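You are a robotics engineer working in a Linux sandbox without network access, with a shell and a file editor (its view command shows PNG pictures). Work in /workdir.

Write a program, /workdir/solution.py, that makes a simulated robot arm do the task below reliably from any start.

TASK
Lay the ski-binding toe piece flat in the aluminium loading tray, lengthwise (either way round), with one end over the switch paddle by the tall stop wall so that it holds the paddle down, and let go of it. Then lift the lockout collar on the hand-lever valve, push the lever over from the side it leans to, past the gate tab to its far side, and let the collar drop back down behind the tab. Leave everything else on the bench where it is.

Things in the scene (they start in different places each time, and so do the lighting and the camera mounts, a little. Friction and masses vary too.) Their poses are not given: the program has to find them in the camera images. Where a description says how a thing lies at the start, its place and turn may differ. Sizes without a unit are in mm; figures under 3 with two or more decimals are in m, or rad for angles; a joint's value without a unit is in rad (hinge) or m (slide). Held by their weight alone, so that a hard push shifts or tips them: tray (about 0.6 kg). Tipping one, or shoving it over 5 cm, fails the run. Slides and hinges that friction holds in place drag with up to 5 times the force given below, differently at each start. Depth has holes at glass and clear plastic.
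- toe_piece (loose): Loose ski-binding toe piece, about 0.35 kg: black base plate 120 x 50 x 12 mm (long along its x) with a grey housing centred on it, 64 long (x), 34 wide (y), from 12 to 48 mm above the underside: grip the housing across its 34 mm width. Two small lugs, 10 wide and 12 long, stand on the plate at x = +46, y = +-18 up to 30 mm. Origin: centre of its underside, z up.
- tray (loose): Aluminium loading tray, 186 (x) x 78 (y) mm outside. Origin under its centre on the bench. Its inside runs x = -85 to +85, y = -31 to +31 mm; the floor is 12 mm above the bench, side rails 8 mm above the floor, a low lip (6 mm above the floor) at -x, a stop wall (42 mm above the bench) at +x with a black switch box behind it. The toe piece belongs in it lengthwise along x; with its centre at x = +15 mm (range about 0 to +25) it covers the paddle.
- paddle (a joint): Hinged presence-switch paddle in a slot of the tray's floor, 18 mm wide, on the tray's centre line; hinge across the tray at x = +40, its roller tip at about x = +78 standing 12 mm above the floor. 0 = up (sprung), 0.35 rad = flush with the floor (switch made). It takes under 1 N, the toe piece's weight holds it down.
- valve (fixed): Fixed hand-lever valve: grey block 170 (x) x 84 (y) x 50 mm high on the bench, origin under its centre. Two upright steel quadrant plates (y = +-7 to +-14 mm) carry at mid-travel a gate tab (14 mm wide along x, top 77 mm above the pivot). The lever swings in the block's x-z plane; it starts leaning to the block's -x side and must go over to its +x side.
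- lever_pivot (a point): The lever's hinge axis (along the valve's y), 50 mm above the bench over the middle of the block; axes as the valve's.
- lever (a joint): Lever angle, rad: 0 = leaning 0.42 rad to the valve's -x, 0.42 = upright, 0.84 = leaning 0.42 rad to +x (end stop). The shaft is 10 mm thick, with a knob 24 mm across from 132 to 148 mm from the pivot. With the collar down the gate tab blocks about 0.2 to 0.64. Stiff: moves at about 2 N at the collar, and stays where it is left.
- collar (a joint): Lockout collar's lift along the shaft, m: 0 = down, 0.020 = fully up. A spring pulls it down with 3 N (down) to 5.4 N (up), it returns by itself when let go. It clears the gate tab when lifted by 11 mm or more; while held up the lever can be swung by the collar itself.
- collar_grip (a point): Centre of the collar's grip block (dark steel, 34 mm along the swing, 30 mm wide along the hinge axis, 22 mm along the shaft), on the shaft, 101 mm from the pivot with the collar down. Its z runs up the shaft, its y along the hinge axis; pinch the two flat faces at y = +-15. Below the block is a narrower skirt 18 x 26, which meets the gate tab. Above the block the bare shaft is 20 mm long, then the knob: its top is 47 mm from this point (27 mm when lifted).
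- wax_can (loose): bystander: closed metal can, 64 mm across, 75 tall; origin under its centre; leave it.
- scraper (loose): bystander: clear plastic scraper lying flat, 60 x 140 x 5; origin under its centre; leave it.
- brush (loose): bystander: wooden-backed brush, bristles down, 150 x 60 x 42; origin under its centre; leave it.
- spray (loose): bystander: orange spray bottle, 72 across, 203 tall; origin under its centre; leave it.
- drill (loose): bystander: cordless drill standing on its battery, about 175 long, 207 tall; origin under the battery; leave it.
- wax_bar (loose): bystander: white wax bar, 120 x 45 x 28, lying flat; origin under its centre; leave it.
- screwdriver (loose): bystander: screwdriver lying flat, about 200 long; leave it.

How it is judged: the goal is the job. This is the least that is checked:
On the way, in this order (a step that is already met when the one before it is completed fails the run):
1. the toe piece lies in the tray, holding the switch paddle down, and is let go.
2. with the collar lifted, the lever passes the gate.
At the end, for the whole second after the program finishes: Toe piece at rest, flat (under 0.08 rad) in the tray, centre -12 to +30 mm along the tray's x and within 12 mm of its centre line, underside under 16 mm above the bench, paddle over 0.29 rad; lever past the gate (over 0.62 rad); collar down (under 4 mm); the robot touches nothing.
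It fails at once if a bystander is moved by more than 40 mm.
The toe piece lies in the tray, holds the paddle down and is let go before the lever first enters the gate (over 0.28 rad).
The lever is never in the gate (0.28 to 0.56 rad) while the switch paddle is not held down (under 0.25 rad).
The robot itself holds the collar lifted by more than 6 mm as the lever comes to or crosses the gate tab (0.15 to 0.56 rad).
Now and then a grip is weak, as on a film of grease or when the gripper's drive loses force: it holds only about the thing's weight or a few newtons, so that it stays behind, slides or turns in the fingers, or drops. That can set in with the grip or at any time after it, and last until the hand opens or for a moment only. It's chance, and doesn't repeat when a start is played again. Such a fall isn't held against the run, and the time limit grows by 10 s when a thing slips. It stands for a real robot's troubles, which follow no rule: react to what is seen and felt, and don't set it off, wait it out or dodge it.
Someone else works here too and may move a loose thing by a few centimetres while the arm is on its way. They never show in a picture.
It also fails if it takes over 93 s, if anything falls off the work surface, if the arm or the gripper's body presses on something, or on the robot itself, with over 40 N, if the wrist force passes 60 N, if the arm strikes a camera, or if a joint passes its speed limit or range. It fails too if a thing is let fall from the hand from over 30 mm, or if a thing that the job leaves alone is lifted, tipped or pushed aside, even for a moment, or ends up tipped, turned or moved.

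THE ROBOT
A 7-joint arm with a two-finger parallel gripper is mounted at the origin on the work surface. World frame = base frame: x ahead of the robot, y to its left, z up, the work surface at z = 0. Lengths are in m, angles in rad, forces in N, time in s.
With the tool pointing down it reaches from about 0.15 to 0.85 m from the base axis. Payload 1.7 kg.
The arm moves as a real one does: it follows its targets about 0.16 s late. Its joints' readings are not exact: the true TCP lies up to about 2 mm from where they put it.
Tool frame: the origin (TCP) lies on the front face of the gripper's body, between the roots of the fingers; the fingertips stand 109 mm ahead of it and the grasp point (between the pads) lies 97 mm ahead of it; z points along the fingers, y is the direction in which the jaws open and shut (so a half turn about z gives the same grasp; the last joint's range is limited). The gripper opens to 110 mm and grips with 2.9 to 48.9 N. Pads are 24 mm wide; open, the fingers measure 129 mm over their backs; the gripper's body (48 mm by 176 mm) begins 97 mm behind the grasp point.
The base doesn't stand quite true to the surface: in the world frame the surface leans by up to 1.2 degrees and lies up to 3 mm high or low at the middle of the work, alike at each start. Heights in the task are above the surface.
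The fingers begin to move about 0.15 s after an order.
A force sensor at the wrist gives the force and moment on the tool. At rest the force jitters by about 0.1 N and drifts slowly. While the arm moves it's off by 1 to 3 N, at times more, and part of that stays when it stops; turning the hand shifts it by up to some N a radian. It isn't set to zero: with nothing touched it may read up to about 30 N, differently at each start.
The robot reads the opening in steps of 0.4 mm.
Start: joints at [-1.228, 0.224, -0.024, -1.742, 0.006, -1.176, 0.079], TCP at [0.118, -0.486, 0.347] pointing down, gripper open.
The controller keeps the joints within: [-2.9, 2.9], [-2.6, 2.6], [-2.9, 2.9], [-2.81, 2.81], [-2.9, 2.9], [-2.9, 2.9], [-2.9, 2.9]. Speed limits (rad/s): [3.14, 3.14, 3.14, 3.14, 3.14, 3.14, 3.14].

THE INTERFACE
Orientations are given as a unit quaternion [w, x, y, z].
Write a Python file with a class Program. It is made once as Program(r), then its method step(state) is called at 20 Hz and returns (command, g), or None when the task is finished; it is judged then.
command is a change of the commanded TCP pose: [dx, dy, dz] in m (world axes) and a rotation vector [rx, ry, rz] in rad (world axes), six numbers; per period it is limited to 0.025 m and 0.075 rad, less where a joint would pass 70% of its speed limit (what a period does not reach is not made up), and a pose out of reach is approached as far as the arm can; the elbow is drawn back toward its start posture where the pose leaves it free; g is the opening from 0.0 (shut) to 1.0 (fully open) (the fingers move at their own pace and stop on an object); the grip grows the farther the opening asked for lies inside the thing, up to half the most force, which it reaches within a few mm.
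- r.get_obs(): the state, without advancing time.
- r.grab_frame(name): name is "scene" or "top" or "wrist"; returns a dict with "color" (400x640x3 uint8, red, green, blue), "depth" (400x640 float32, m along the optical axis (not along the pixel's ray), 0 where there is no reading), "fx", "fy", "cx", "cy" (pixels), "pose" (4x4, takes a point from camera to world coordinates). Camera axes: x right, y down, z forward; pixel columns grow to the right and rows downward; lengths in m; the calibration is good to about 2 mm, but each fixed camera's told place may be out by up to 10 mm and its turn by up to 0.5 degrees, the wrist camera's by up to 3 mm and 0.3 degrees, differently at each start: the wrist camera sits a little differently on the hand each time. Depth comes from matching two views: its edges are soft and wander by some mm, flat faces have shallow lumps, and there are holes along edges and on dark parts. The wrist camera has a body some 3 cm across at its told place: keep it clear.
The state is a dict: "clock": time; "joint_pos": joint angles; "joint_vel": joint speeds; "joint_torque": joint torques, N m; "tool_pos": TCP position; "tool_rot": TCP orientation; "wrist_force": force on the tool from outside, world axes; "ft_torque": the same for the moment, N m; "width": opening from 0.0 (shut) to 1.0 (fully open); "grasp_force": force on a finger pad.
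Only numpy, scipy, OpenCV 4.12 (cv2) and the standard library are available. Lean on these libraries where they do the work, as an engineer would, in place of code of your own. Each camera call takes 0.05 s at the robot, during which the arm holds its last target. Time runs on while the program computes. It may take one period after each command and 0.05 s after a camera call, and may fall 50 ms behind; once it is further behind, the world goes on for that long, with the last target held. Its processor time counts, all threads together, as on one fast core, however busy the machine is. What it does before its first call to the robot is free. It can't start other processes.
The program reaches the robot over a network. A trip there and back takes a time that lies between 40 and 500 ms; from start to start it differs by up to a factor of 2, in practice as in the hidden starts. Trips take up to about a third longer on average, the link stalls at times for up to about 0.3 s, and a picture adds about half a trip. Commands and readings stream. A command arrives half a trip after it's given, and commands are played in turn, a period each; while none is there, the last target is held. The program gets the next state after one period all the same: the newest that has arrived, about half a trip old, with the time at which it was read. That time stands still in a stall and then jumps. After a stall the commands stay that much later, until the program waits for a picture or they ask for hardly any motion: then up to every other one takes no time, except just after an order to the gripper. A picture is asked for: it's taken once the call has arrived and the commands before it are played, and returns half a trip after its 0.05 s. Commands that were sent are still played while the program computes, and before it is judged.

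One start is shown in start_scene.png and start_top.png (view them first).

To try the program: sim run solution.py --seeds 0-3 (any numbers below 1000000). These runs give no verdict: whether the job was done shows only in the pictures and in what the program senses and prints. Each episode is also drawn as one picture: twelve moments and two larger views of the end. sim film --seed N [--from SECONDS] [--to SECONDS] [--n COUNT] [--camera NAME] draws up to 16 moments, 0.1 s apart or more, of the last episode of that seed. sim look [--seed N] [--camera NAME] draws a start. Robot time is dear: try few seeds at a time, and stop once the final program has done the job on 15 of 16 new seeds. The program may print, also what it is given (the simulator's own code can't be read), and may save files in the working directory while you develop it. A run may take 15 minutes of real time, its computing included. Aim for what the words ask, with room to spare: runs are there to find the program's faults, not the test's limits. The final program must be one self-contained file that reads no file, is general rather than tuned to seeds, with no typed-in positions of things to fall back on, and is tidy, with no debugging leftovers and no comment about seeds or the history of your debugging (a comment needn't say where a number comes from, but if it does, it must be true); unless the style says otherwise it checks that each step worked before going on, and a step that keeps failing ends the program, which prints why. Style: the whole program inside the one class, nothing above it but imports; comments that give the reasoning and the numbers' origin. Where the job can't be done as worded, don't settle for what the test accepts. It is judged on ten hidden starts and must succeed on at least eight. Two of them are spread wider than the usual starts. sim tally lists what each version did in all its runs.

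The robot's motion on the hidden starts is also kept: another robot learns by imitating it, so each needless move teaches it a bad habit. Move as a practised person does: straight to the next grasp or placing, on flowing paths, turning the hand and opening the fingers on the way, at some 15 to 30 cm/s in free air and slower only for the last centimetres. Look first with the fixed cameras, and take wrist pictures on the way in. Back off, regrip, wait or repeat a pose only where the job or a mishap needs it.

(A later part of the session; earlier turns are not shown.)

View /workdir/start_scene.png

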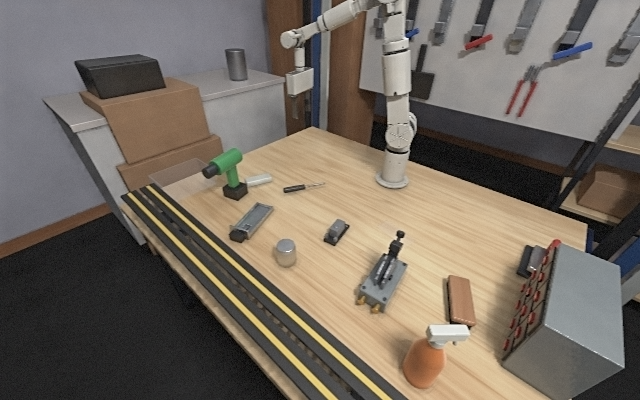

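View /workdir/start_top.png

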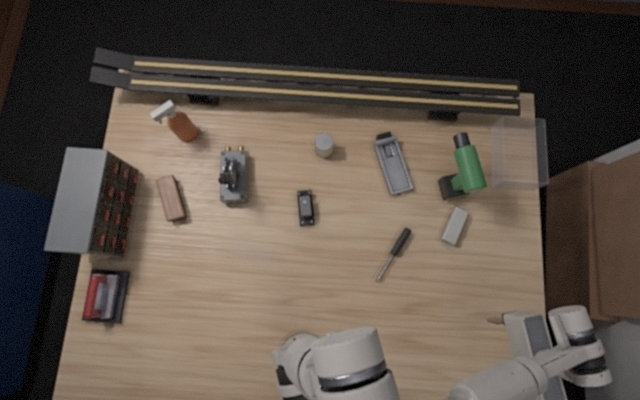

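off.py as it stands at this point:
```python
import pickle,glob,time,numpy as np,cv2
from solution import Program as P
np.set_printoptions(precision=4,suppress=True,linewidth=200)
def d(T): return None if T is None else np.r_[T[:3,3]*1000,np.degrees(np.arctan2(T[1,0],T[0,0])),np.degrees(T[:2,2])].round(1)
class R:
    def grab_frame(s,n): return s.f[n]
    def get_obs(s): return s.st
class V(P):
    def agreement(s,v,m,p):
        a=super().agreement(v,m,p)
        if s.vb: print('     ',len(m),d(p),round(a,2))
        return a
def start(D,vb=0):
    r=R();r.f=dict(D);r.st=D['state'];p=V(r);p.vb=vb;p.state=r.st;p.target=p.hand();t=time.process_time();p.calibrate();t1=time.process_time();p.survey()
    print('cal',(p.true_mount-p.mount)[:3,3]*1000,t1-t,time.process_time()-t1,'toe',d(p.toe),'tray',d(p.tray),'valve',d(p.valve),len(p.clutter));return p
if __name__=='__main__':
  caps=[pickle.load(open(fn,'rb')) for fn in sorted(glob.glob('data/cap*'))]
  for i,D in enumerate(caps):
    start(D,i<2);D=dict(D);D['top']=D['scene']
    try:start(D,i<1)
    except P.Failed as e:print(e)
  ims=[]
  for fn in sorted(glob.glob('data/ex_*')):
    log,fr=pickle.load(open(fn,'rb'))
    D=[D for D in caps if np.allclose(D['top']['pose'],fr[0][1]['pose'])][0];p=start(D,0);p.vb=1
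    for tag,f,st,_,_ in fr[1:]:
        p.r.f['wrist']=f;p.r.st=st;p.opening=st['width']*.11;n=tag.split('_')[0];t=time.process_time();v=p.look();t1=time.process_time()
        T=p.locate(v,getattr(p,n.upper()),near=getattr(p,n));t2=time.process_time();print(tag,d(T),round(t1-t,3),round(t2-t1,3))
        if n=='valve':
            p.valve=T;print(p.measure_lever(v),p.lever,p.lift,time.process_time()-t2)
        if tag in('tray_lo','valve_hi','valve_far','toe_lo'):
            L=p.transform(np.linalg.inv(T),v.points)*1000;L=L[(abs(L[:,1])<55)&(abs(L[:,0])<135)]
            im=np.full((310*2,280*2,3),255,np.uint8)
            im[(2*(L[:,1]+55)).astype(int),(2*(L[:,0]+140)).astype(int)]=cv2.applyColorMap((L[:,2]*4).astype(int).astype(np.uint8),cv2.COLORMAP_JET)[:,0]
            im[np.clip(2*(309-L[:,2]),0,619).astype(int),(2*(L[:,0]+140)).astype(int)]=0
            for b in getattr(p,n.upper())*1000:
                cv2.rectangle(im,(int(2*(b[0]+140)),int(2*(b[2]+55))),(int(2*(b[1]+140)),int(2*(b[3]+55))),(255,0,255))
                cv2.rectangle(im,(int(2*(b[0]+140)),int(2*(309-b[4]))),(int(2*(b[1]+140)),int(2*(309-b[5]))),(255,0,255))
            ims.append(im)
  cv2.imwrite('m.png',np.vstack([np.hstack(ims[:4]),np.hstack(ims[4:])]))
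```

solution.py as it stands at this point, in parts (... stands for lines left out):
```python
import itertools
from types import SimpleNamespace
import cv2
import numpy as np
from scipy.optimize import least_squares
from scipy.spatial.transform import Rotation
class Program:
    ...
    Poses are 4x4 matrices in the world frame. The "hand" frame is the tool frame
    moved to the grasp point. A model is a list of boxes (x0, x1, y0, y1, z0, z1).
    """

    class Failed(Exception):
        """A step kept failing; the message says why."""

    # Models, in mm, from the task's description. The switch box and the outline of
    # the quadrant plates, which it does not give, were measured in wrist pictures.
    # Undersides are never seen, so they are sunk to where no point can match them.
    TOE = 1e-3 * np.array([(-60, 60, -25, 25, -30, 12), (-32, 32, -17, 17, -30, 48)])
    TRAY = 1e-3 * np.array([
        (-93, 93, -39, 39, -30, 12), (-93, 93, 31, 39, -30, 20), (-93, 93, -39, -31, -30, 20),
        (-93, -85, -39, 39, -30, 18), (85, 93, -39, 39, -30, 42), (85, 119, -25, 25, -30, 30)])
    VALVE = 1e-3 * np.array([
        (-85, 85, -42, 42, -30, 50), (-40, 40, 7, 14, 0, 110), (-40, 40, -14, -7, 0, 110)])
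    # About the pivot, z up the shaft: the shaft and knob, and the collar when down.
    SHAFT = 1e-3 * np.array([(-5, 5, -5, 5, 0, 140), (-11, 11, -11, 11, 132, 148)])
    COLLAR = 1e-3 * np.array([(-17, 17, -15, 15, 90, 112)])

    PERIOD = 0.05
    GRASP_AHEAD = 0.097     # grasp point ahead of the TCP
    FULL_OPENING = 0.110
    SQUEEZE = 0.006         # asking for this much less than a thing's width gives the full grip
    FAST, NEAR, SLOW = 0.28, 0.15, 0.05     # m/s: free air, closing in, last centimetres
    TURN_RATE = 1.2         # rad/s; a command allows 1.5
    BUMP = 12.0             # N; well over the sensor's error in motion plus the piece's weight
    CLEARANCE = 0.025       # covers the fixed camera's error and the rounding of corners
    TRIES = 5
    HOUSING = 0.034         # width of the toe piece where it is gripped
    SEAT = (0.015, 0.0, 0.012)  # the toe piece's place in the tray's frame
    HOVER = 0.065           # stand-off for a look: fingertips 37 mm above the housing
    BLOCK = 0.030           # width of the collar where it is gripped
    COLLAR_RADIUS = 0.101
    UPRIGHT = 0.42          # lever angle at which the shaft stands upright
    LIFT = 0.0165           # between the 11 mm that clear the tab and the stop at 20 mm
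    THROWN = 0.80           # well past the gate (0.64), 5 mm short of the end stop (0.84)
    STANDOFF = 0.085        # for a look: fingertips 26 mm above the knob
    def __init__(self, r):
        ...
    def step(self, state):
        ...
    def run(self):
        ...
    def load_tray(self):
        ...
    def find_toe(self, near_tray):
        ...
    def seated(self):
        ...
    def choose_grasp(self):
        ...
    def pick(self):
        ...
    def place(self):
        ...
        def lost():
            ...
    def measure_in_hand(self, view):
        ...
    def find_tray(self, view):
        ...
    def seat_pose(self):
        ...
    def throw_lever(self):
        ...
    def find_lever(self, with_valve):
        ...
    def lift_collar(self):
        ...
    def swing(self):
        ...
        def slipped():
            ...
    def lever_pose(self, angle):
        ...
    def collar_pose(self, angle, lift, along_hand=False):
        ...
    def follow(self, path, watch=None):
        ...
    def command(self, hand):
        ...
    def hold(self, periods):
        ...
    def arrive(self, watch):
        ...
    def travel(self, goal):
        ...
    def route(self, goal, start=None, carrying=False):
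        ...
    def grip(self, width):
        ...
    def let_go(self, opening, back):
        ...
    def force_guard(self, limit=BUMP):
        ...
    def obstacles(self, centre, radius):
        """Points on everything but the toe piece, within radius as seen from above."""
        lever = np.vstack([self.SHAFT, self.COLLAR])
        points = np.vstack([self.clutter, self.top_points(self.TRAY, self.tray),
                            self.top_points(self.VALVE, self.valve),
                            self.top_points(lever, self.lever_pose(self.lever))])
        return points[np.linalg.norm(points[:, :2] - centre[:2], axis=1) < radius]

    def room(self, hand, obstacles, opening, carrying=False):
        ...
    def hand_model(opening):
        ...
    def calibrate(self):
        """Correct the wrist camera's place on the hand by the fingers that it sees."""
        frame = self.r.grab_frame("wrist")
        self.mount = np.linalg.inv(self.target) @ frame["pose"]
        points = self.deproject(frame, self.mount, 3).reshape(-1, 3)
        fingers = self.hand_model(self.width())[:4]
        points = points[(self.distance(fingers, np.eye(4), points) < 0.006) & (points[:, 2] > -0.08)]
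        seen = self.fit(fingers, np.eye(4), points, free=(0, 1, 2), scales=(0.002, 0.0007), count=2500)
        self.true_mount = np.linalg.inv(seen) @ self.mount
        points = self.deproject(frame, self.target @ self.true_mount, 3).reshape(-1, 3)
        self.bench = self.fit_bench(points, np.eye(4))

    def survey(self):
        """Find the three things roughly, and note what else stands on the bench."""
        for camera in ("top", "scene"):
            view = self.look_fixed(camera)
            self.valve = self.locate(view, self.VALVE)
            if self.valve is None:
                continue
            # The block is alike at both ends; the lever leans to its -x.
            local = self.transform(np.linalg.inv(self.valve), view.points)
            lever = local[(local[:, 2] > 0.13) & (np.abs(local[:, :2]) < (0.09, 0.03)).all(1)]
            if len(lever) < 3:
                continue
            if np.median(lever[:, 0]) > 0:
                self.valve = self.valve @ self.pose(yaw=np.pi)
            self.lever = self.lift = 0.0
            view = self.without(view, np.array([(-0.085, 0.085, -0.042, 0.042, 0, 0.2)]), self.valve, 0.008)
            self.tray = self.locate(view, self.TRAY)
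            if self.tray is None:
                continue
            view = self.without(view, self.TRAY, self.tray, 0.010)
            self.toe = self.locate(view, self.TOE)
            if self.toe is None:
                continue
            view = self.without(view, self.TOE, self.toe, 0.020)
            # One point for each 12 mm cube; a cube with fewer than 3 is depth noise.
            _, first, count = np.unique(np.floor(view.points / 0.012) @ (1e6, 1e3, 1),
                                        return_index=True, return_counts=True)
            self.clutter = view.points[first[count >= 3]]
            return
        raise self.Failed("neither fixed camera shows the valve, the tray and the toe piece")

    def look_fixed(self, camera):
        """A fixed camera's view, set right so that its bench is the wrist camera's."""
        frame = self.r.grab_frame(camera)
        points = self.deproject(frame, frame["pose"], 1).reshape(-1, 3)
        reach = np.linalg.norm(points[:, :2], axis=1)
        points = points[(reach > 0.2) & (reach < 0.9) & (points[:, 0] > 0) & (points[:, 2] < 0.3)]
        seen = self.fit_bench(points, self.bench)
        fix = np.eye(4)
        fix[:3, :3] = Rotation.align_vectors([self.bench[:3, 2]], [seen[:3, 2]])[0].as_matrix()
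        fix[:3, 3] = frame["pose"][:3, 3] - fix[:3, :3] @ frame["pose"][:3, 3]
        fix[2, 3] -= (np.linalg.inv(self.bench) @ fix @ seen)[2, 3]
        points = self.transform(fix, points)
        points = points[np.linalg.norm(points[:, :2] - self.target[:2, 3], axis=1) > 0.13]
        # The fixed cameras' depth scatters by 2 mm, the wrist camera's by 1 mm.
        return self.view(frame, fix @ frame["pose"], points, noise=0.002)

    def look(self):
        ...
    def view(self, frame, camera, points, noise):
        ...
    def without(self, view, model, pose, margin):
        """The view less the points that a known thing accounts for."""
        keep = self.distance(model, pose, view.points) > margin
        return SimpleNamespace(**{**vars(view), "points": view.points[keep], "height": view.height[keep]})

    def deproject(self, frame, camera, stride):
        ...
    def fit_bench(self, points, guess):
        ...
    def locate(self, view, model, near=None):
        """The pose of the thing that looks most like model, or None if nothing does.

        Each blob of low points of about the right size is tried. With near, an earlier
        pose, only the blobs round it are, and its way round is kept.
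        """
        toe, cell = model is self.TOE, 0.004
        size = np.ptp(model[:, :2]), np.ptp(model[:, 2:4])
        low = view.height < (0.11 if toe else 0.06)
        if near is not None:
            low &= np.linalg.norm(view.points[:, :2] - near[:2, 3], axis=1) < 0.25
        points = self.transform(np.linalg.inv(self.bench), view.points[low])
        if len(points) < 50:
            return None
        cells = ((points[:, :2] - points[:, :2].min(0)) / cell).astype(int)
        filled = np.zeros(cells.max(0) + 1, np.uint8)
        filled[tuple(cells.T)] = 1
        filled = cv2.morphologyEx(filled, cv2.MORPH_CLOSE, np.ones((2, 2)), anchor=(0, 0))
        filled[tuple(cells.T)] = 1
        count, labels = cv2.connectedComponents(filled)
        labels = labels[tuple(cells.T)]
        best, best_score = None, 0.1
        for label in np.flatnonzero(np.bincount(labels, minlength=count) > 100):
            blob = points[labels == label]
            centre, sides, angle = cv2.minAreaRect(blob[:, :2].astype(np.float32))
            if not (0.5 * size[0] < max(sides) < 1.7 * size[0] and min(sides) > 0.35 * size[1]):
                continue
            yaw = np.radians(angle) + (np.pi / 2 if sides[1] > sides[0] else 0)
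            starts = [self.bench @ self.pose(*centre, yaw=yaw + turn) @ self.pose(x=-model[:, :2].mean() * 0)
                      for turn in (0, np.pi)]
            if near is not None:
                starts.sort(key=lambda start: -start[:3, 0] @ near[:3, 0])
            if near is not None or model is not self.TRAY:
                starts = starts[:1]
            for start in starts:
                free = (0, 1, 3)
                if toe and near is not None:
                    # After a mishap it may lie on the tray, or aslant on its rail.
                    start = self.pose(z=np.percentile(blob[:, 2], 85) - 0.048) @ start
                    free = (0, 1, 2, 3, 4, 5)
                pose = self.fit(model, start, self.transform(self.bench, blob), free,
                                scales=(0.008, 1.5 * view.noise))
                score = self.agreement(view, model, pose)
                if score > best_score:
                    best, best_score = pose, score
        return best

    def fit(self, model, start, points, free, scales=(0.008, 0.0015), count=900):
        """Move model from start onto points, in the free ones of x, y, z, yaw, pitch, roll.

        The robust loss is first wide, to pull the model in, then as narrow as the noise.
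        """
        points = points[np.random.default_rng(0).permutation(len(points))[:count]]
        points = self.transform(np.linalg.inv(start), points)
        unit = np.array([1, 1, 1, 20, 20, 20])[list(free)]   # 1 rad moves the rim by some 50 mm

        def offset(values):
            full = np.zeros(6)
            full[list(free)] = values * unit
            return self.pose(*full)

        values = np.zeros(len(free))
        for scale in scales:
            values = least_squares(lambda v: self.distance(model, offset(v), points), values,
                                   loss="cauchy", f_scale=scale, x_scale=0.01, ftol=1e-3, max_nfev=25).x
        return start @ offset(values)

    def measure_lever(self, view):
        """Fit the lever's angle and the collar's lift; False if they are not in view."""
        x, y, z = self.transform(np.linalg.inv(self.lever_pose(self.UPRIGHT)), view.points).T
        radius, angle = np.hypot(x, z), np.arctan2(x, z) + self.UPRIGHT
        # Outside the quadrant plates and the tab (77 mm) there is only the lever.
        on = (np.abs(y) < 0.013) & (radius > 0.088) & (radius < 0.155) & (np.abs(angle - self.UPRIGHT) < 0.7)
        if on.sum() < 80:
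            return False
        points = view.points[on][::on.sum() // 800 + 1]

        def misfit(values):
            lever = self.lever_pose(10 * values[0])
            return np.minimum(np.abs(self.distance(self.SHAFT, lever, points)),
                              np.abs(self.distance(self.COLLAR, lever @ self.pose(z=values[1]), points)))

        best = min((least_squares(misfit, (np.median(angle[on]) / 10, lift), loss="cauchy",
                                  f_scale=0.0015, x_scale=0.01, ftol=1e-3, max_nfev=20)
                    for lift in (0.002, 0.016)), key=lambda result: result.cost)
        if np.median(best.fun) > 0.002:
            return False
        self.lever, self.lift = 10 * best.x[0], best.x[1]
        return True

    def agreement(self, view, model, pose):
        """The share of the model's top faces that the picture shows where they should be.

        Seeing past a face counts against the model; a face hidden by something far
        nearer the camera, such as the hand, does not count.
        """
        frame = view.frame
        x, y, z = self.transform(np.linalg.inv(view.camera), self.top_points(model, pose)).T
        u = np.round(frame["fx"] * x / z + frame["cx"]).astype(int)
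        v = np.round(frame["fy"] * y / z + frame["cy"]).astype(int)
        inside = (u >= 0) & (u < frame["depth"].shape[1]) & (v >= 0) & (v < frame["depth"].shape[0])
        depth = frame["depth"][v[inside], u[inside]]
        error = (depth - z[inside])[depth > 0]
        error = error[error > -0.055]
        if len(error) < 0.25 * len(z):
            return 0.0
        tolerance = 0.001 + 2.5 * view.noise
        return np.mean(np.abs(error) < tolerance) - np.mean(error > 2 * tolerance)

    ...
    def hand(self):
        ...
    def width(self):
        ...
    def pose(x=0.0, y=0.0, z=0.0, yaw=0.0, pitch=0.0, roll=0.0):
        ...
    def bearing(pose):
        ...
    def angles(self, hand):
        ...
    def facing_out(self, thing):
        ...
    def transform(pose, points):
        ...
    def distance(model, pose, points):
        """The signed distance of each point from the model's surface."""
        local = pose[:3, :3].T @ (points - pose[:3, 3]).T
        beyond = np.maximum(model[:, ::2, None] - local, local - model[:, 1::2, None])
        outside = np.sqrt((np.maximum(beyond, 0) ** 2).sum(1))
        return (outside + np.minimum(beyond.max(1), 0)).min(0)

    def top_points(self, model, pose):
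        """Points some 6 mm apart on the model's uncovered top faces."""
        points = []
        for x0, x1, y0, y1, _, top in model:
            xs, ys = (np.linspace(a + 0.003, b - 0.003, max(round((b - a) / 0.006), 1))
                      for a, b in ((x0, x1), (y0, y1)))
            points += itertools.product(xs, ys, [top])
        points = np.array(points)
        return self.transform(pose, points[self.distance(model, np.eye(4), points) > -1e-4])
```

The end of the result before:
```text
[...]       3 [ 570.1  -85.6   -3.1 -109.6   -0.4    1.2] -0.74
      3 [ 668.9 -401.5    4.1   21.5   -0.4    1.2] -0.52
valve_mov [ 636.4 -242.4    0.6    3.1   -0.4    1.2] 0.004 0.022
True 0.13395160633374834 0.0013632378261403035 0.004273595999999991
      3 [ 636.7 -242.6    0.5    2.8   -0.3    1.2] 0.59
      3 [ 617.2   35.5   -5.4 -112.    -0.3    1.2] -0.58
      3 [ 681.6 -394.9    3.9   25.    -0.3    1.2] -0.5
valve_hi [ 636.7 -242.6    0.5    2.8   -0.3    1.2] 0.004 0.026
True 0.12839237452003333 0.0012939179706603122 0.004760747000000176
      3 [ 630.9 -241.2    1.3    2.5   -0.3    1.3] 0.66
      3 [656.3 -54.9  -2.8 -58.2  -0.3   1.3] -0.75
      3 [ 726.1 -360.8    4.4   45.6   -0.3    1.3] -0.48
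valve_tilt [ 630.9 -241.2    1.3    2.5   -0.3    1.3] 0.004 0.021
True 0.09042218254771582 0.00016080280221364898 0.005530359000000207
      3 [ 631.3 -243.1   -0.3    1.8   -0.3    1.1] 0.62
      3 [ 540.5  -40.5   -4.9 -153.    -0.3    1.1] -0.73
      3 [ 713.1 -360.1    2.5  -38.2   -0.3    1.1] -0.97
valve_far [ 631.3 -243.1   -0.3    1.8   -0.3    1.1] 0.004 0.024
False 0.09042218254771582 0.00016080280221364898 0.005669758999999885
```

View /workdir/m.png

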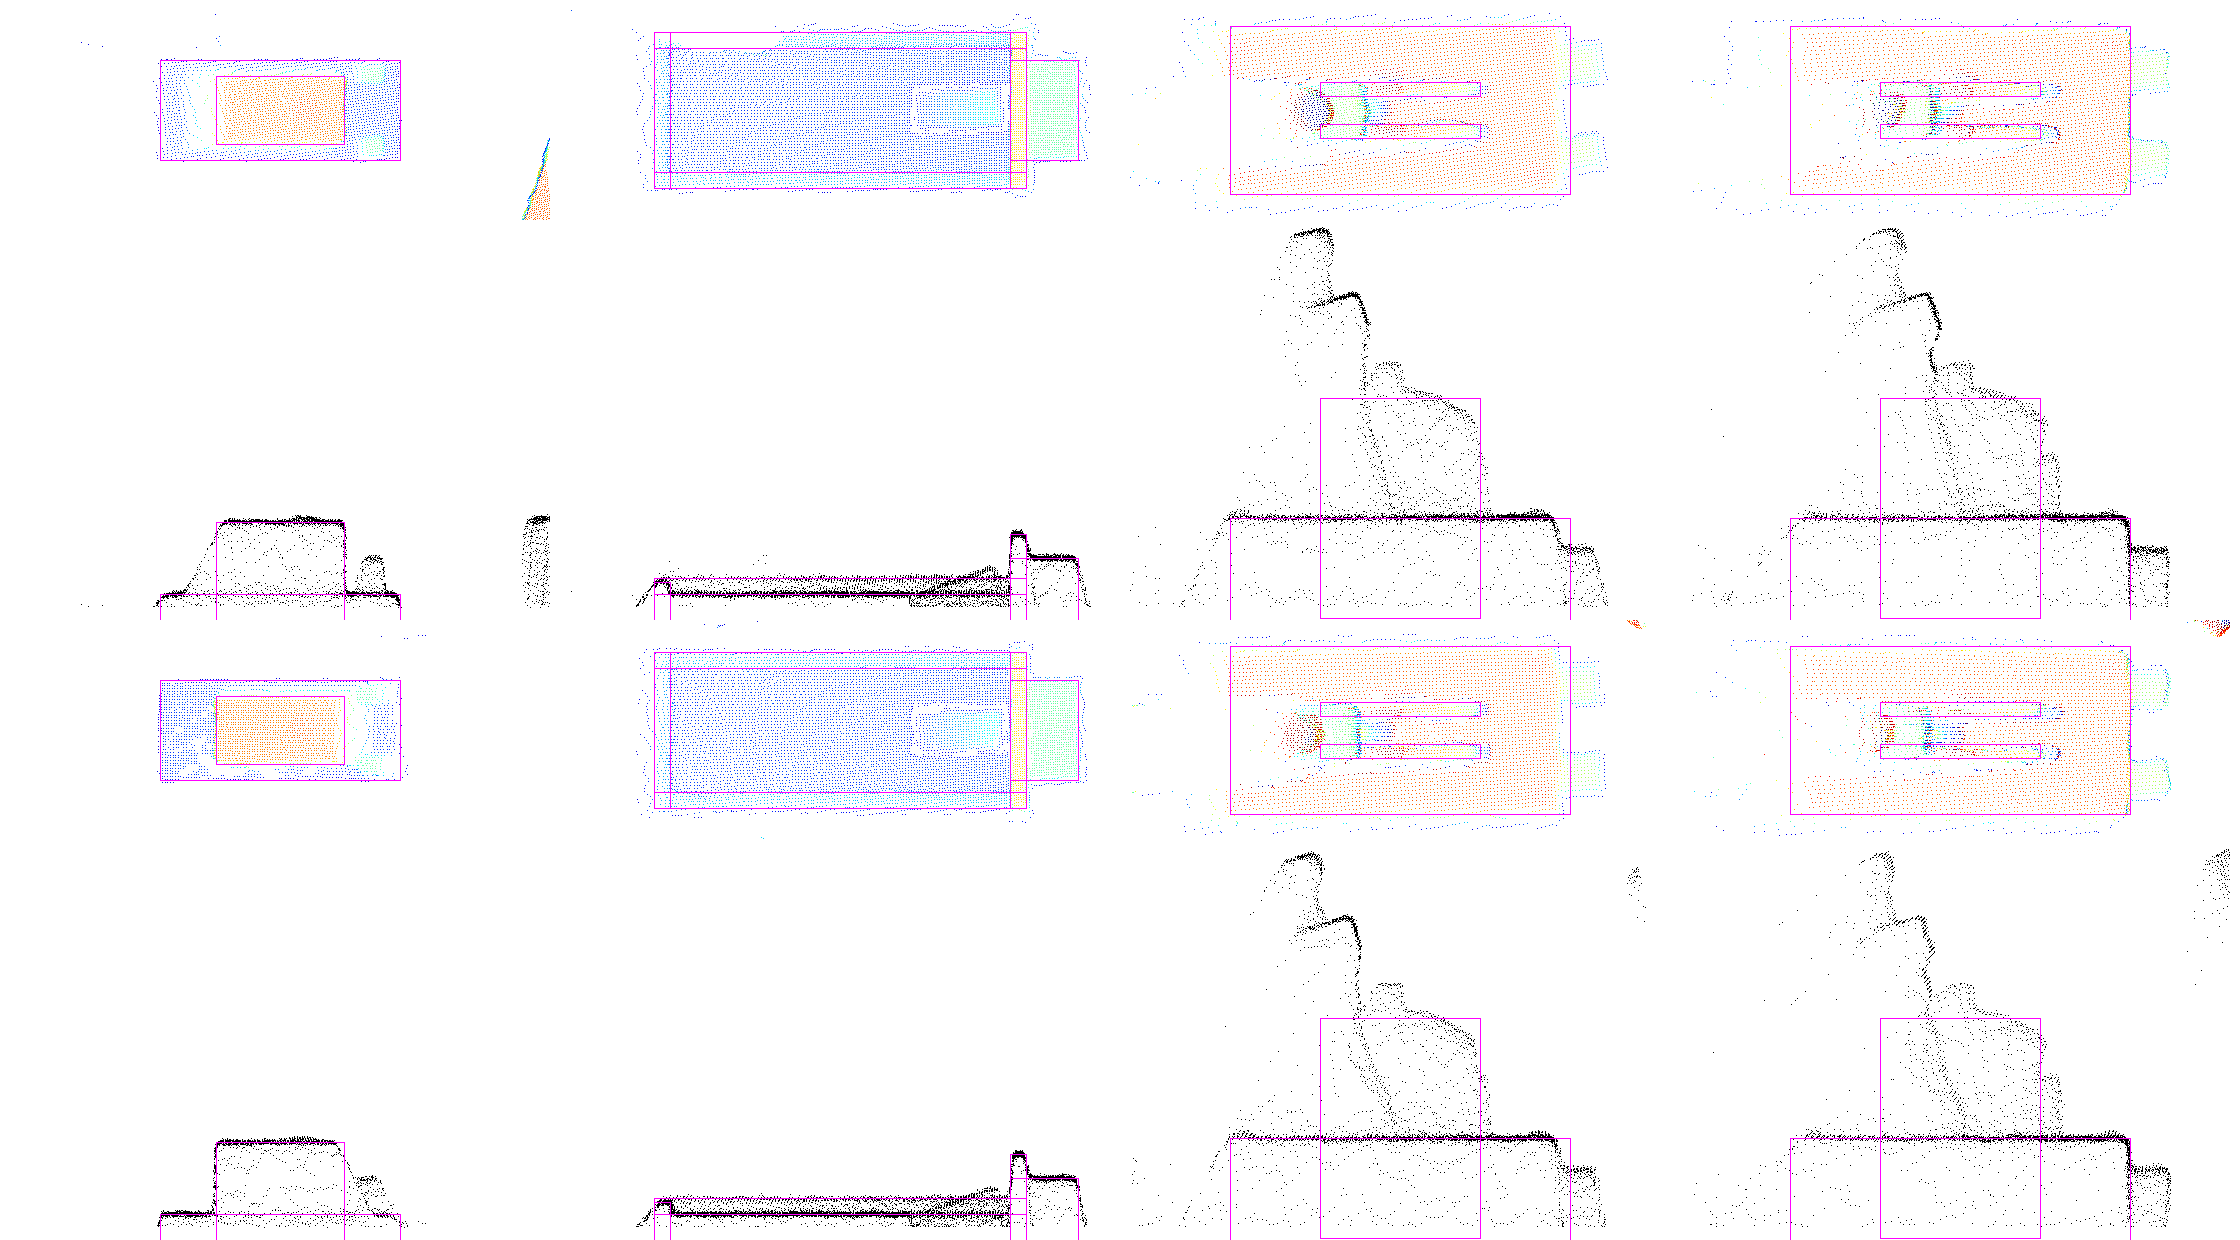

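```bash
cd /workdir; python3 - <<'E'
s=open('solution.py').read()
def rep(a,b):
    global s
    assert s.count(a)==1,a
    s=s.replace(a,b)
rep('''The switch box and the outline of
    # the quadrant plates, which it does not give, were measured in wrist pictures.''','''The switch box, the valve's two
    # pipe fittings and the outline of its plates were measured in wrist pictures.''')
rep('''(-85, 85, -42, 42, -30, 50), (-40, 40, 7, 14, 0, 110), (-40, 40, -14, -7, 0, 110)])''',
'''(-85, 85, -42, 42, -30, 50), (-45, 45, 7, 14, 0, 110), (-45, 45, -14, -7, 0, 110),
        (80, 104, 13, 33, -30, 34), (80, 104, -33, -13, -30, 34)])''')
a=s.index("        best, best_score = None, 0.1");b=s.index("    def fit(self")
s=s[:a]+'''        best, best_score = None, 0.0
        for label in np.flatnonzero(np.bincount(labels) > 100):
            blob = points[labels == label]
            centre, sides, angle = cv2.minAreaRect(blob[:, :2].astype(np.float32))
            if not (0.5 * size[0] < max(sides) < 2 * size[0] and min(sides) > 0.35 * size[1]):
                continue
            yaw = np.radians(angle) + (np.pi / 2 if sides[1] > sides[0] else 0)
            top, blob = np.percentile(blob[:, 2], 85), self.transform(self.bench, blob)
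            for turn in (0,) if toe else (0, np.pi):
                start = self.bench @ self.pose(*centre, yaw=yaw + turn) @ self.pose(x=-middle)
                free = (0, 1, 3)
                if toe and near is not None:
                    # After a mishap it may lie on the tray, or aslant on its rail.
                    start, free = self.pose(z=top - 0.048) @ start, (0, 1, 2, 3, 4, 5)
                pose = self.fit(model, start, blob, free, scales=(0.008, 1.5 * view.noise))
                # The picture must show the model, and the model must account for the blob.
                shown = self.agreement(view, model, pose)
                explained = np.mean(np.abs(self.distance(model, pose, blob)) < 0.002 + view.noise)
                score = shown + explained + 0.1 * (near is not None and pose[:3, 0] @ near[:3, 0] > 0)
                if shown > 0.25 and explained > (0.55 if toe else 0.3) and score > best_score:
                    best, best_score = pose, score
        return best

'''+s[b:]
rep('''        size = np.ptp(model[:, :2]), np.ptp(model[:, 2:4])
''','''        size = np.ptp(model[:, :2]), np.ptp(model[:, 2:4])
        middle = model[:, 0].min() + size[0] / 2
''')
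rep('''        filled = cv2.morphologyEx(filled, cv2.MORPH_CLOSE, np.ones((2, 2)), anchor=(0, 0))
        filled[tuple(cells.T)] = 1
        count, labels = cv2.connectedComponents(filled)
        labels = labels[tuple(cells.T)]
''','''        labels = cv2.connectedComponents(cv2.dilate(filled, np.ones((2, 2))))[1][tuple(cells.T)]
''')
rep("count=900","count=2500")
rep(", scales=(0.002, 0.0007), count=2500)",", scales=(0.002, 0.0007))")
rep("np.median(best.fun) > 0.002","np.median(best.fun) > 0.003")
rep("and its way round is kept","and the same way round is favoured")
open('solution.py','w').write(s)
E
cat > devtail.py <<'E'

import pickle, time, os, zlib
Base=Program
def d(T): return None if T is None else np.r_[T[:3,3]*1000,np.degrees(np.arctan2(T[1,0],T[0,0])),np.degrees(T[:2,2])].round(1).tolist()
class Rec:
    def __init__(s,r,o): s.r=r;s.o=o
    def get_obs(s): return s.r.get_obs()
    def grab_frame(s,n):
        f=s.r.grab_frame(n);s.o.frames.append((n,f,s.r.get_obs(),s.o.opening));return f
class Program(Base):
    def __init__(s,r):
        s.frames=[];s.log=[];s.phase='';super().__init__(Rec(r,s))
    def t(s): return '%5.2f'%s.state['clock']
    def inject(s,c): return c
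    def step(s,st):
        try: c=super().step(st)
        except Exception:
            import traceback;traceback.print_exc();print(traceback.format_exc());c=None
        s.log.append((st,s.target,s.opening,s.phase,getattr(s,'valve',None)))
        if c is None:
            k='%08x'%zlib.crc32(s.frames[1][1]['pose'].round(3).tobytes());print('log',k)
            pickle.dump((s.log,s.frames),open('/workdir/data/run_%s.pkl'%k,'wb'));return None
        return s.inject(c)
    def survey(s):
        super().survey();print(s.t(),'survey toe',d(s.toe),'tray',d(s.tray),'valve',d(s.valve),'cal',((s.true_mount-s.mount)[:3,3]*1e3).round(1))
    def locate(s,v,m,near=None):
        T=super().locate(v,m,near)
        if near is not None or T is None: print(s.t(),{2:'toe',6:'tray',5:'valve'}[len(m)],d(T),T is not None and round(s.agreement(v,m,T),2))
        return T
    def seated(s):
        r=super().seated();T=np.linalg.inv(s.tray)@s.toe
        if np.linalg.norm(T[:3,3])<.1: print(s.t(),'SEATED',r,d(T))
        return r
    def measure_in_hand(s,v):
        a=s.in_hand;super().measure_in_hand(v);print(s.t(),'in hand',d(a),d(s.in_hand))
    def measure_lever(s,v):
        r=super().measure_lever(v);print(s.t(),'lever',r,round(s.lever,3),round(s.lift*1e3,1));return r
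for n in 'pick place lift_collar swing let_go grip travel'.split():
    def mk(n):
        def w(s,*a,**k):
            o=s.phase;s.phase=o+'/'+n;r=yield from getattr(Base,n)(s,*a,**k);s.phase=o;return r
        return w
    setattr(Program,n,mk(n))
E
cat > pl.py <<'E'
import pickle,sys,numpy as np
from scipy.spatial.transform import Rotation as Ro
np.set_printoptions(precision=1,suppress=True,linewidth=200)
log,fr=pickle.load(open(f'data/run_{sys.argv[1]}.pkl','rb'));a,b=map(float,sys.argv[2:4]);k=int(sys.argv[4]) if len(sys.argv)>4 else 2
F0=None
for st,T,op,ph,V in log[::k]:
    if a<=st['clock']<=b:
        R=Ro.from_quat(st['tool_rot'],scalar_first=True);h=st['tool_pos']+R.apply([0,0,.097])
        if F0 is None:F0=st['wrist_force']
        print('%5.2f'%st['clock'],'%-20s'%ph,h*1e3,'err',R.inv().apply(T[:3,3]-h)*1e3,'F',R.inv().apply(st['wrist_force']-F0),'w %.1f/%.0f g %.1f'%(st['width']*110,op*1e3,st['grasp_force']))
E
sed -i "s/if s.vb: print/if s.vb and a>.2: print/" off.py; OMP_NUM_THREADS=1 python3 off.py
```

```text
      5 [ 587.3 -316.1    0.3  155.7   -0.2    1. ] 0.29
      5 [ 585.2 -315.     0.2  -23.9   -0.2    1. ] 0.33
      6 [469.6 234.3 -10.  164.7  -0.2   1. ] 0.46
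      6 [449.5 241.8 -10.2 -18.6  -0.2   1. ] 0.71
      2 [490.1 411.5 -13.  154.6  -0.2   1. ] 0.34
      2 [587.5  21.4  -5.7 115.1  -0.2   1. ] 0.5
      2 [ 614.6 -488.6    3.5   26.3   -0.2    1. ] 0.23
cal [ 0.4187 -1.0013  1.1271] 0.012869289999999978 0.334150734 toe [587.5  21.4  -5.7 115.1  -0.2   1. ] tray [449.5 241.8 -10.2 -18.6  -0.2   1. ] valve [ 585.2 -315.     0.2  -23.9   -0.2    1. ] 2296
      5 [ 587.4 -316.1    0.3  156.7   -0.2    1. ] 0.32
      5 [ 580.  -313.     0.2  -23.2   -0.2    1. ] 0.38
      6 [463.2 237.6 -10.  161.7  -0.2   1. ] 0.39
      6 [440.  245.1 -10.3 -17.9  -0.2   1. ] 0.65
      2 [582.2  25.9  -5.8 111.   -0.2   1. ] 0.52
      2 [ 636.3 -493.1    3.6  122.3   -0.2    1. ] 0.27
cal [ 0.4187 -1.0013  1.1271] 0.007621082000000001 0.2046166650000001 toe [582.2  25.9  -5.8 111.   -0.2   1. ] tray [440.  245.1 -10.3 -17.9  -0.2   1. ] valve [ 580.  -313.     0.2  -23.2   -0.2    1. ] 1908
      5 [621.6 211.8  -9.5 156.1  -0.1   1. ] 0.39
      5 [615.6 214.6  -9.5 -24.1  -0.1   1. ] 0.45
      6 [ 609.1 -243.3   -1.3   21.3   -0.1    1. ] 0.72
      6 [ 630.5 -235.6   -1.4 -159.4   -0.1    1. ] 0.46
      2 [460.8 446.9 -14.   27.5  -0.1   1. ] 0.21
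      2 [534.3  57.9  -6.9  43.4  -0.1   1. ] 0.52
cal [1.7863 1.1303 0.1155] 0.009786664999999917 0.3284293650000001 toe [534.3  57.9  -6.9  43.4  -0.1   1. ] tray [ 609.1 -243.3   -1.3   21.3   -0.1    1. ] valve [615.6 214.6  -9.5 -24.1  -0.1   1. ] 2343
cal [1.7863 1.1303 0.1155] 0.009525365000000008 0.23456883100000003 toe [540.   53.5  -6.8  45.5  -0.1   1. ] tray [ 618.3 -251.8   -1.2   21.7   -0.1    1. ] valve [620.7 206.6  -9.4 -24.4  -0.1   1. ] 1991
cal [ 2.4939 -1.187  -0.2275] 0.00971361500000012 0.3022512449999999 toe [586.4 -14.6  -6.9 121.3   0.    1.2] tray [540.9 269.4 -12.6 -18.3   0.    1.2] valve [ 629.3 -249.5   -2.2    2.3    0.     1.2] 2360
cal [ 2.4939 -1.187  -0.2275] 0.007900331999999954 0.17278291600000006 toe [579.6  -5.5  -7.1 118.8   0.    1.2] tray [534.1 278.  -12.8 -18.8   0.    1.2] valve [ 619.7 -236.4   -2.4   -0.7    0.     1.2] 2011
cal [ 2.0494 -1.871   0.852 ] 0.011055757000000055 0.3015118240000001 toe [675.1 -91.5  -1.5  60.1  -0.3   1. ] tray [475.5 196.6  -7.7 -21.   -0.3   1. ] valve [ 508.6 -311.4    1.4   -4.3   -0.3    1. ] 2260
neither fixed camera shows the valve, the tray and the toe piece
cal [-1.5993 -1.646  -0.9659] 0.00976239500000009 0.3572940789999999 toe [460.4 105.   -9.   20.   -0.1   1.1] tray [ 428.4 -275.5   -1.4   -8.8   -0.1    1.1] valve [537.2 298.5 -12.7 -12.8  -0.1   1.1] 2409
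cal [-1.5993 -1.646  -0.9659] 0.007899432000000317 0.26433309599999966 toe [470.7 107.   -9.   19.   -0.1   1.1] tray [ 438.1 -267.4   -1.6   -9.3   -0.1    1.1] valve [540.2 301.1 -12.8 -10.   -0.1   1.1] 2007
cal [-0.0483 -0.8709 -2.3538] 0.008587753000000031 0.35612686800000004 toe [569.  -64.4  -4.6   9.9  -0.1   1. ] tray [601.4 229.2  -9.7 -16.9  -0.1   1. ] valve [ 606.9 -199.2   -2.1    1.8   -0.1    1. ] 2292
cal [-0.0483 -0.8709 -2.3538] 0.007944612000000184 0.18175388999999997 toe [566.2 -59.1  -4.7  11.1  -0.1   1. ] tray [598.4 234.3  -9.8 -19.7  -0.1   1. ] valve [ 607.5 -192.9   -2.2    5.4   -0.1    1. ] 1901
cal [1.7863 1.1303 0.1155] 0.013313179999999925 0.32912292700000023 toe [534.3  57.9  -6.9  43.4  -0.1   1. ] tray [ 609.1 -243.3   -1.3   21.3   -0.1    1. ] valve [615.6 214.6  -9.5 -24.1  -0.1   1. ] 2343
      2 [542.7  59.1  -4.9  47.   -0.4   0.7] 0.8
toe_mov [542.7  59.1  -4.9  47.   -0.4   0.7] 0.004 0.048
      2 [542.8  59.4  -4.9  46.9  -0.4   0.8] 0.75
      2 [598.4 209.3  30.4 156.    1.8   3.3] 0.3
toe_hi [542.8  59.4  -4.9  46.9  -0.4   0.8] 0.004 0.041
      2 [542.1  59.2  -4.7  47.5  -0.3   0.8] 0.75
toe_lo [542.1  59.2  -4.7  47.5  -0.3   0.8] 0.004 0.043
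      6 [ 618.4 -244.9   -0.6   21.3   -0.3    1. ] 0.86
      6 [ 618.3 -245.    -0.6 -158.8   -0.3    1. ] 0.62
tray_mov [ 618.4 -244.9   -0.6   21.3   -0.3    1. ] 0.004 0.027
      6 [ 617.6 -245.1   -0.6   21.1   -0.3    1. ] 0.88
      6 [ 624.6 -242.2   -0.6 -159.4   -0.3    1. ] 0.58
tray_hi [ 617.6 -245.1   -0.6   21.1   -0.3    1. ] 0.004 0.024
      6 [ 617.3 -243.9   -0.3   21.1   -0.3    1. ] 0.88
      6 [ 622.6 -241.9   -0.3 -159.    -0.3    1. ] 0.6
tray_lo [ 617.3 -243.9   -0.3   21.1   -0.3    1. ] 0.003 0.024
      5 [630.6 210.9  -7.2 156.1  -0.4   0.8] 0.56
      5 [624.  213.9  -7.3 -23.4  -0.4   0.8] 0.67
valve_mov [624.  213.9  -7.3 -23.4  -0.4   0.8] 0.004 0.041
True 0.1369424792277659 0.0005362359959791955 0.008267462000000059
      5 [629.9 211.5  -7.2 157.3  -0.4   0.8] 0.58
      5 [624.  214.3  -7.3 -23.5  -0.4   0.8] 0.67
valve_hi [624.  214.3  -7.3 -23.5  -0.4   0.8] 0.004 0.041
True 0.13786152091703335 0.00021997279223626227 0.007077761000000571
      5 [624.7 215.2  -6.8 155.9  -0.2   0.8] 0.59
      5 [624.2 215.7  -6.8 -23.7  -0.2   0.8] 0.66
valve_tilt [624.2 215.7  -6.8 -23.7  -0.2   0.8] 0.004 0.042
True 0.1376023992686991 0.0016634301337255428 0.005420747999999698
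      5 [624.3 213.4  -8.1 156.   -0.4   0.7] 0.65
      5 [623.6 213.8  -8.1 -23.4  -0.4   0.7] 0.65
valve_far [623.6 213.8  -8.1 -23.4  -0.4   0.7] 0.004 0.055
True 0.2154762517802789 0.000150111279931594 0.00920766499999992
cal [ 2.4939 -1.187  -0.2275] 0.008619773000000386 0.31236117100000005 toe [586.4 -14.6  -6.9 121.3   0.    1.2] tray [540.9 269.4 -12.6 -18.3   0.    1.2] valve [ 629.3 -249.5   -2.2    2.3    0.     1.2] 2360
      2 [589.7  -6.2  -2.9 117.9  -0.5   0.7] 0.74
toe_mov [589.7  -6.2  -2.9 117.9  -0.5   0.7] 0.004 0.04
      2 [589.4  -6.7  -2.9 118.4  -0.4   0.7] 0.77
toe_hi [589.4  -6.7  -2.9 118.4  -0.4   0.7] 0.004 0.042
      2 [605.9 -15.6  -3.  118.3  -0.2   0.8] 0.76
toe_lo [605.9 -15.6  -3.  118.3  -0.2   0.8] 0.004 0.021
      6 [546.6 277.7  -7.3 161.7  -0.4   0.9] 0.62
      6 [545.7 278.   -7.3 -18.2  -0.4   0.9] 0.88
tray_mov [545.7 278.   -7.3 -18.2  -0.4   0.9] 0.004 0.06
      6 [546.1 277.6  -7.3 161.5  -0.4   0.9] 0.63
      6 [545.8 277.7  -7.3 -18.4  -0.4   0.9] 0.88
tray_hi [545.8 277.7  -7.3 -18.4  -0.4   0.9] 0.004 0.06
      6 [545.6 277.5  -7.4 161.7  -0.4   0.9] 0.62
      6 [544.8 277.8  -7.4 -18.3  -0.4   0.9] 0.89
tray_lo [544.8 277.8  -7.4 -18.3  -0.4   0.9] 0.004 0.065
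      5 [ 631.1 -242.2    0.5    2.3   -0.4    1.2] 0.68
      5 [ 638.4 -242.     0.6 -177.6   -0.4    1.2] 0.59
valve_mov [ 631.1 -242.2    0.5    2.3   -0.4    1.2] 0.004 0.038
True 0.16594859538438037 -0.00014782255274280474 0.006463789999999747
      5 [ 630.6 -242.6    0.5    2.2   -0.3    1.2] 0.63
      5 [ 638.7 -242.2    0.5 -177.9   -0.3    1.2] 0.55
valve_hi [ 630.6 -242.6    0.5    2.2   -0.3    1.2] 0.004 0.041
True 0.09837809702934866 -0.0005693054783810723 0.008427982999999806
      5 [ 630.9 -243.3    1.3    1.5   -0.3    1.3] 0.64
      5 [ 632.  -243.2    1.3 -178.4   -0.3    1.3] 0.57
valve_tilt [ 630.9 -243.3    1.3    1.5   -0.3    1.3] 0.004 0.033
True 0.0917110152471423 0.00020341979805030573 0.0056976789999998445
      5 [ 630.7 -242.1   -0.3    2.4   -0.3    1.1] 0.66
      5 [ 631.4 -242.2   -0.3 -177.1   -0.3    1.1] 0.65
valve_far [ 630.7 -242.1   -0.3    2.4   -0.3    1.1] 0.004 0.042
True 0.19982492617868486 -0.0003498848467905701 0.006284370000000372
```

```bash
cd /workdir; python3 - <<'E'
s=open('solution.py').read()
def rep(a,b):
    global s
    assert s.count(a)==1,a
    s=s.replace(a,b)
rep('''    VALVE = 1e-3 * np.array([
        (-85, 85, -42, 42, -30, 50), (-45, 45, 7, 14, 0, 110), (-45, 45, -14, -7, 0, 110),
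        (80, 104, 13, 33, -30, 34), (80, 104, -33, -13, -30, 34)])
''','''    VALVE = 1e-3 * np.array([
        (-85, 85, -42, 42, -30, 50), (80, 104, 13, 33, -30, 34), (80, 104, -33, -13, -30, 34)])
    PLATES = 1e-3 * np.array([(-50, 50, -14, 14, 0, 115), (-7, 7, -14, 14, 0, 127)])
''')
rep('''                            self.top_points(self.VALVE, self.valve),''','''                            self.top_points(np.vstack([self.VALVE, self.PLATES]), self.valve),''')
a=s.index("        for camera in (\"top\", \"scene\"):");b=s.index("    def look_fixed")
s=s[:a]+'''        self.valve = self.tray = self.toe = self.clutter = None
        self.lever = self.lift = 0.0
        # All of the valve, wherever its lever stands.
        envelope = np.array([(-0.085, 0.104, -0.042, 0.042, 0, 0.2)])
        for camera in ("top", "scene"):
            view = self.look_fixed(camera)
            if self.valve is None:
                self.valve = self.locate_valve(view)
            view = self.without(view, envelope, self.valve, 0.008)
            if self.tray is None:
                self.tray = self.locate(view, self.TRAY)
            view = self.without(view, self.TRAY, self.tray, 0.010)
            if self.toe is None:
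                self.toe = self.locate(view, self.TOE)
            if not any(thing is None for thing in (self.valve, self.tray, self.toe)):
                view = self.without(view, self.TOE, self.toe, 0.020)
                # One point for each 12 mm cube; a cube with fewer than 3 is depth noise.
                _, first, count = np.unique(np.floor(view.points / 0.012) @ (1e6, 1e3, 1),
                                            return_index=True, return_counts=True)
                self.clutter = view.points[first[count >= 3]]
                return
        raise self.Failed("the fixed cameras do not show the valve, the tray and the toe piece")

    def locate_valve(self, view):
        """The block is much alike at both ends; it is the lever that leans to its -x."""
        valve = self.locate(view, self.VALVE)
        if valve is None:
            return None
        x, y, z = self.transform(np.linalg.inv(valve), view.points).T
        lever = x[(z > 0.13) & (np.abs(x) < 0.09) & (np.abs(y) < 0.03)]
        if len(lever) < 3:
            return None
        return valve if np.median(lever) < 0 else valve @ self.pose(yaw=np.pi)

'''+s[b:]
rep('''accounts for."""
''','''accounts for."""
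        if pose is None:
            return view
''')
rep('''                free = (0, 1, 3)
''','''                free = (0, 1, 3)
                if model is self.VALVE and near is not None and start[:3, 0] @ near[:3, 0] < 0:
                    continue
''')
rep(" + 0.1 * (near is not None and pose[:3, 0] @ near[:3, 0] > 0)","")
rep("and the same way round is favoured","and the valve keeps its way round")
a=s.index("        best = min((least_squares(misfit");b=s.index("        if np.median(best.fun)")
s=s[:a]+'''        # The blurred outline of the parts makes false minima, so a grid comes first.
        grid = itertools.product(np.median(angle[on]) + np.arange(-0.2, 0.21, 0.025), (0, 0.006, 0.012, 0.018))
        start = min(grid, key=lambda values: np.minimum(misfit(values), 0.004).sum())
        best = least_squares(misfit, start, loss="cauchy", f_scale=0.001, x_scale=(0.1, 0.01), ftol=1e-3)
'''+s[b:]
rep("self.lever_pose(10 * values[0])","self.lever_pose(values[0])")
rep("10 * best.x[0], best.x[1]","best.x")
open('solution.py','w').write(s)
E
sed -i "s/5:'valve'/3:'valve'/" devtail.py;  OMP_NUM_THREADS=1 python3 off.py | grep -E "^(valve|True|False|      3|the)"
```

```text
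      3 [ 587.6 -316.7    0.3  155.7   -0.2    1. ] 0.33
      3 [ 585.2 -315.6    0.3  -23.5   -0.2    1. ] 0.38
      3 [ 587.5 -316.3    0.3  156.7   -0.2    1. ] 0.32
      3 [ 579.8 -313.1    0.2  -23.2   -0.2    1. ] 0.37
      3 [622.2 211.9  -9.5 156.2  -0.1   1. ] 0.41
      3 [616.  214.7  -9.5 -24.1  -0.1   1. ] 0.47
the fixed cameras do not show the valve, the tray and the toe piece
      3 [624.  214.3  -7.3 -23.5  -0.4   0.8] 0.67
valve_mov [624.  214.3  -7.3 -23.5  -0.4   0.8] 0.003 0.015
True 0.13883062569814464 0.00048141248154418963 0.006611060000000002
      3 [624.1 214.7  -7.3 -23.7  -0.4   0.8] 0.71
valve_hi [624.1 214.7  -7.3 -23.7  -0.4   0.8] 0.004 0.02
True 0.139381480596273 0.00014803792823808425 0.006597869999999784
      3 [624.2 215.6  -6.8 -23.8  -0.2   0.8] 0.7
valve_tilt [624.2 215.6  -6.8 -23.8  -0.2   0.8] 0.004 0.016
True 0.13854315327852793 0.001359430983908308 0.005697677999999762
      3 [624.1 214.8  -8.2 -23.8  -0.4   0.7] 0.65
valve_far [624.1 214.8  -8.2 -23.8  -0.4   0.7] 0.004 0.019
True 0.13779352620700594 1.798464134419012e-05 0.00566180900000024
      3 [ 631.  -242.2    0.5    2.3   -0.4    1.2] 0.7
valve_mov [ 631.  -242.2    0.5    2.3   -0.4    1.2] 0.004 0.014
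True 0.0959149247543444 -0.00025629185250955797 0.006825131000000262
      3 [ 630.4 -242.     0.5    1.9   -0.3    1.2] 0.67
valve_hi [ 630.4 -242.     0.5    1.9   -0.3    1.2] 0.004 0.018
True 0.09994005570329419 -0.0006189552181200929 0.006390520000000066
      3 [ 631.  -243.3    1.3    1.6   -0.3    1.3] 0.69
valve_tilt [ 631.  -243.3    1.3    1.6   -0.3    1.3] 0.003 0.012
True 0.08931059089792087 0.00012584376382040034 0.005810378999999699
      3 [ 630.6 -241.4   -0.4    2.2   -0.3    1.1] 0.66
valve_far [ 630.6 -241.4   -0.4    2.2   -0.3    1.1] 0.004 0.026
True 0.09807494412329937 -0.0006995394145658037 0.005985448999999754
```

```bash
cd /workdir; python3 - <<'E'
s=open('solution.py').read()
def rep(a,b):
    global s
    assert s.count(a)==1,a
    s=s.replace(a,b)
a=s.index("    def top_points")
s=s[:a]+'''    def top_points(self, model, pose, inset=0.0):
        """Points some 6 mm apart on the model's uncovered top faces, inset from the edges."""
        points = []
        for x0, x1, y0, y1, _, top in model:
            xs, ys = ((a + b) / 2 + max((b - a) / 2 - inset, 0) * np.linspace(-1, 1, int((b - a) / 0.006) + 1)
                      for a, b in ((x0, x1), (y0, y1)))
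            points += itertools.product(xs, ys, [top])
        points = np.array(points)
        return self.transform(pose, points[self.distance(model, np.eye(4), points) > -1e-4])
'''
rep('''        x, y, z = self.transform(np.linalg.inv(view.camera), self.top_points(model, pose)).T
''','''        points = self.top_points(model, pose, inset=3.5 * view.noise)   # edges are blurred
        x, y, z = self.transform(np.linalg.inv(view.camera), points).T
''')
open('solution.py','w').write(s)
E
OMP_NUM_THREADS=1 python3 off.py | head -24; cat solution.py devtail.py > dev.py; sim run dev.py --seeds 1-2
```

```text
      3 [ 587.6 -316.7    0.3  155.7   -0.2    1. ] 0.42
      3 [ 585.2 -315.6    0.3  -23.5   -0.2    1. ] 0.47
      6 [469.6 234.3 -10.  164.7  -0.2   1. ] 0.43
      6 [449.5 241.8 -10.2 -18.6  -0.2   1. ] 0.69
      2 [490.1 411.5 -13.  154.6  -0.2   1. ] 0.28
      2 [587.5  21.4  -5.7 115.1  -0.2   1. ] 0.66
      2 [ 614.6 -488.6    3.5   26.3   -0.2    1. ] 0.38
cal [ 0.4187 -1.0013  1.1271] 0.013216910000000026 0.330778469 toe [587.5  21.4  -5.7 115.1  -0.2   1. ] tray [449.5 241.8 -10.2 -18.6  -0.2   1. ] valve [ 585.2 -315.6    0.3  -23.5   -0.2    1. ] 2282
      3 [ 587.5 -316.3    0.3  156.7   -0.2    1. ] 0.35
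      3 [ 579.8 -313.1    0.2  -23.2   -0.2    1. ] 0.4
      6 [463.2 237.6 -10.  161.7  -0.2   1. ] 0.33
      6 [440.  245.1 -10.3 -17.9  -0.2   1. ] 0.64
      2 [582.2  25.9  -5.8 111.   -0.2   1. ] 0.69
      2 [ 636.3 -493.1    3.6  122.3   -0.2    1. ] 0.36
cal [ 0.4187 -1.0013  1.1271] 0.010449535999999982 0.19906123600000003 toe [582.2  25.9  -5.8 111.   -0.2   1. ] tray [440.  245.1 -10.3 -17.9  -0.2   1. ] valve [ 579.8 -313.1    0.2  -23.2   -0.2    1. ] 1898
      3 [622.2 211.9  -9.5 156.2  -0.1   1. ] 0.46
      3 [616.  214.7  -9.5 -24.1  -0.1   1. ] 0.55
      6 [ 609.1 -243.3   -1.3   21.3   -0.1    1. ] 0.73
      6 [ 630.5 -235.6   -1.4 -159.4   -0.1    1. ] 0.39
      2 [534.3  57.9  -6.9  43.4  -0.1   1. ] 0.61
cal [1.7863 1.1303 0.1155] 0.012101758000000018 0.31811787999999996 toe [534.3  57.9  -6.9  43.4  -0.1   1. ] tray [ 609.1 -243.3   -1.3   21.3   -0.1    1. ] valve [616.  214.7  -9.5 -24.1  -0.1   1. ] 2333
cal [1.7863 1.1303 0.1155] 0.010671316000000042 0.251856858 toe [540.   53.5  -6.8  45.5  -0.1   1. ] tray [ 618.3 -251.8   -1.2   21.7   -0.1    1. ] valve [620.6 206.5  -9.4 -24.3  -0.1   1. ] 1978
cal [ 2.4939 -1.187  -0.2275] 0.009696394999999969 0.3053798700000001 toe [586.4 -14.6  -6.9 121.3   0.    1.2] tray [540.9 269.4 -12.6 -18.3   0.    1.2] valve [ 629.4 -249.7   -2.2    2.3    0.     1.2] 2342
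cal [ 2.4939 -1.187  -0.2275] 0.009566423999999962 0.18188391900000012 toe [579.6  -5.5  -7.1 118.8   0.    1.2] tray [534.1 278.  -12.8 -18.8   0.    1.2] valve [ 619.6 -236.6   -2.4   -0.5    0.     1.2] 2004
seed 1: ran (21.34 s, 0.47 s of it while the program computed)
  peaks (forces smoothed over 0.04 s; joint_speed as a share of its limit): {'wrist_N': 7.9, 'joint_speed': 0.44}
  printed:
     0.00 survey toe [538.1, 58.5, -7.2, 48.3, -0.1, 1.0] tray [609.5, -244.3, -1.6, 21.5, -0.1, 1.0] valve [617.1, 213.1, -9.8, -25.1, -0.1, 1.0] cal [1.8 1.2 0.3]
     4.05 toe [542.1, 59.7, -4.8, 47.6, -0.4, 1.0] 0.75
     7.42 in hand [-0.0, -0.0, 32.0, -0.0, -0.0, 0.0] [-0.1, -0.2, 32.5, 0.7, 0.2, 0.1]
     7.42 tray [618.3, -244.2, -0.3, 21.2, -0.3, 1.0] 0.88
    10.19 tray [616.8, -244.1, -0.5, 21.1, -0.2, 1.0] 0.61
    10.19 toe [632.5, -238.8, 11.7, 21.3, -0.3, 1.1] 0.74
    10.19 SEATED True [16.6, -1.0, 12.2, 0.2, -0.0, 0.1]
    12.73 valve [624.6, 215.1, -6.8, -23.2, -0.3, 0.8] 0.76
    12.73 lever True 0.122 0.6
    15.55 lever True 0.132 14.5
    Collar: the arm did not get there; gripping again.
    19.22 lever True 0.787 -1.3
    Done: toe piece seated, lever over, collar down.
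    log f01f56bd
seed 2: ran (22.76 s, 0.39 s of it while the program computed)
  peaks (forces smoothed over 0.04 s; joint_speed as a share of its limit): {'wrist_N': 11.42, 'joint_speed': 0.37}; upsets: ['toe_piece was moved 19 mm at 3.5 s']
  printed:
     0.00 survey toe [587.1, -15.6, -6.9, 120.1, 0.0, 1.2] tray [538.6, 267.8, -12.7, -20.0, 0.0, 1.2] valve [626.8, -250.5, -2.2, 2.9, 0.0, 1.2] cal [ 2.5 -1.2 -0.1]
     4.28 toe [606.1, -15.2, -3.2, 118.2, -0.1, 1.0] 0.73
     7.83 in hand [0.0, -0.0, 32.0, 180.0, 0.0, 0.0] [-0.3, 0.1, 32.7, -179.9, 0.3, -0.2]
     7.83 tray [544.4, 278.0, -7.7, -18.2, -0.3, 0.9] 0.87
    10.88 tray [545.0, 278.2, -7.6, -18.5, -0.4, 0.9] 0.59
    10.88 toe [558.9, 272.5, 4.6, 161.7, -0.0, 0.9] 0.77
    10.88 SEATED True [15.1, -1.2, 12.1, -179.9, 0.3, 0.1]
    13.65 valve [631.8, -242.1, 1.1, 2.0, -0.3, 1.3] 0.75
    13.65 lever True 0.085 0.1
    16.60 lever True 0.087 14.5
    Collar: the arm did not get there; gripping again.
    20.55 lever True 0.771 -2.2
    Done: toe piece seated, lever over, collar down.
    log b0865b0a
seed 1 drawn, picture: /workdir/pics/film_10_1.png
seed 2 drawn, picture: /workdir/pics/film_10_2.png
2 run
```

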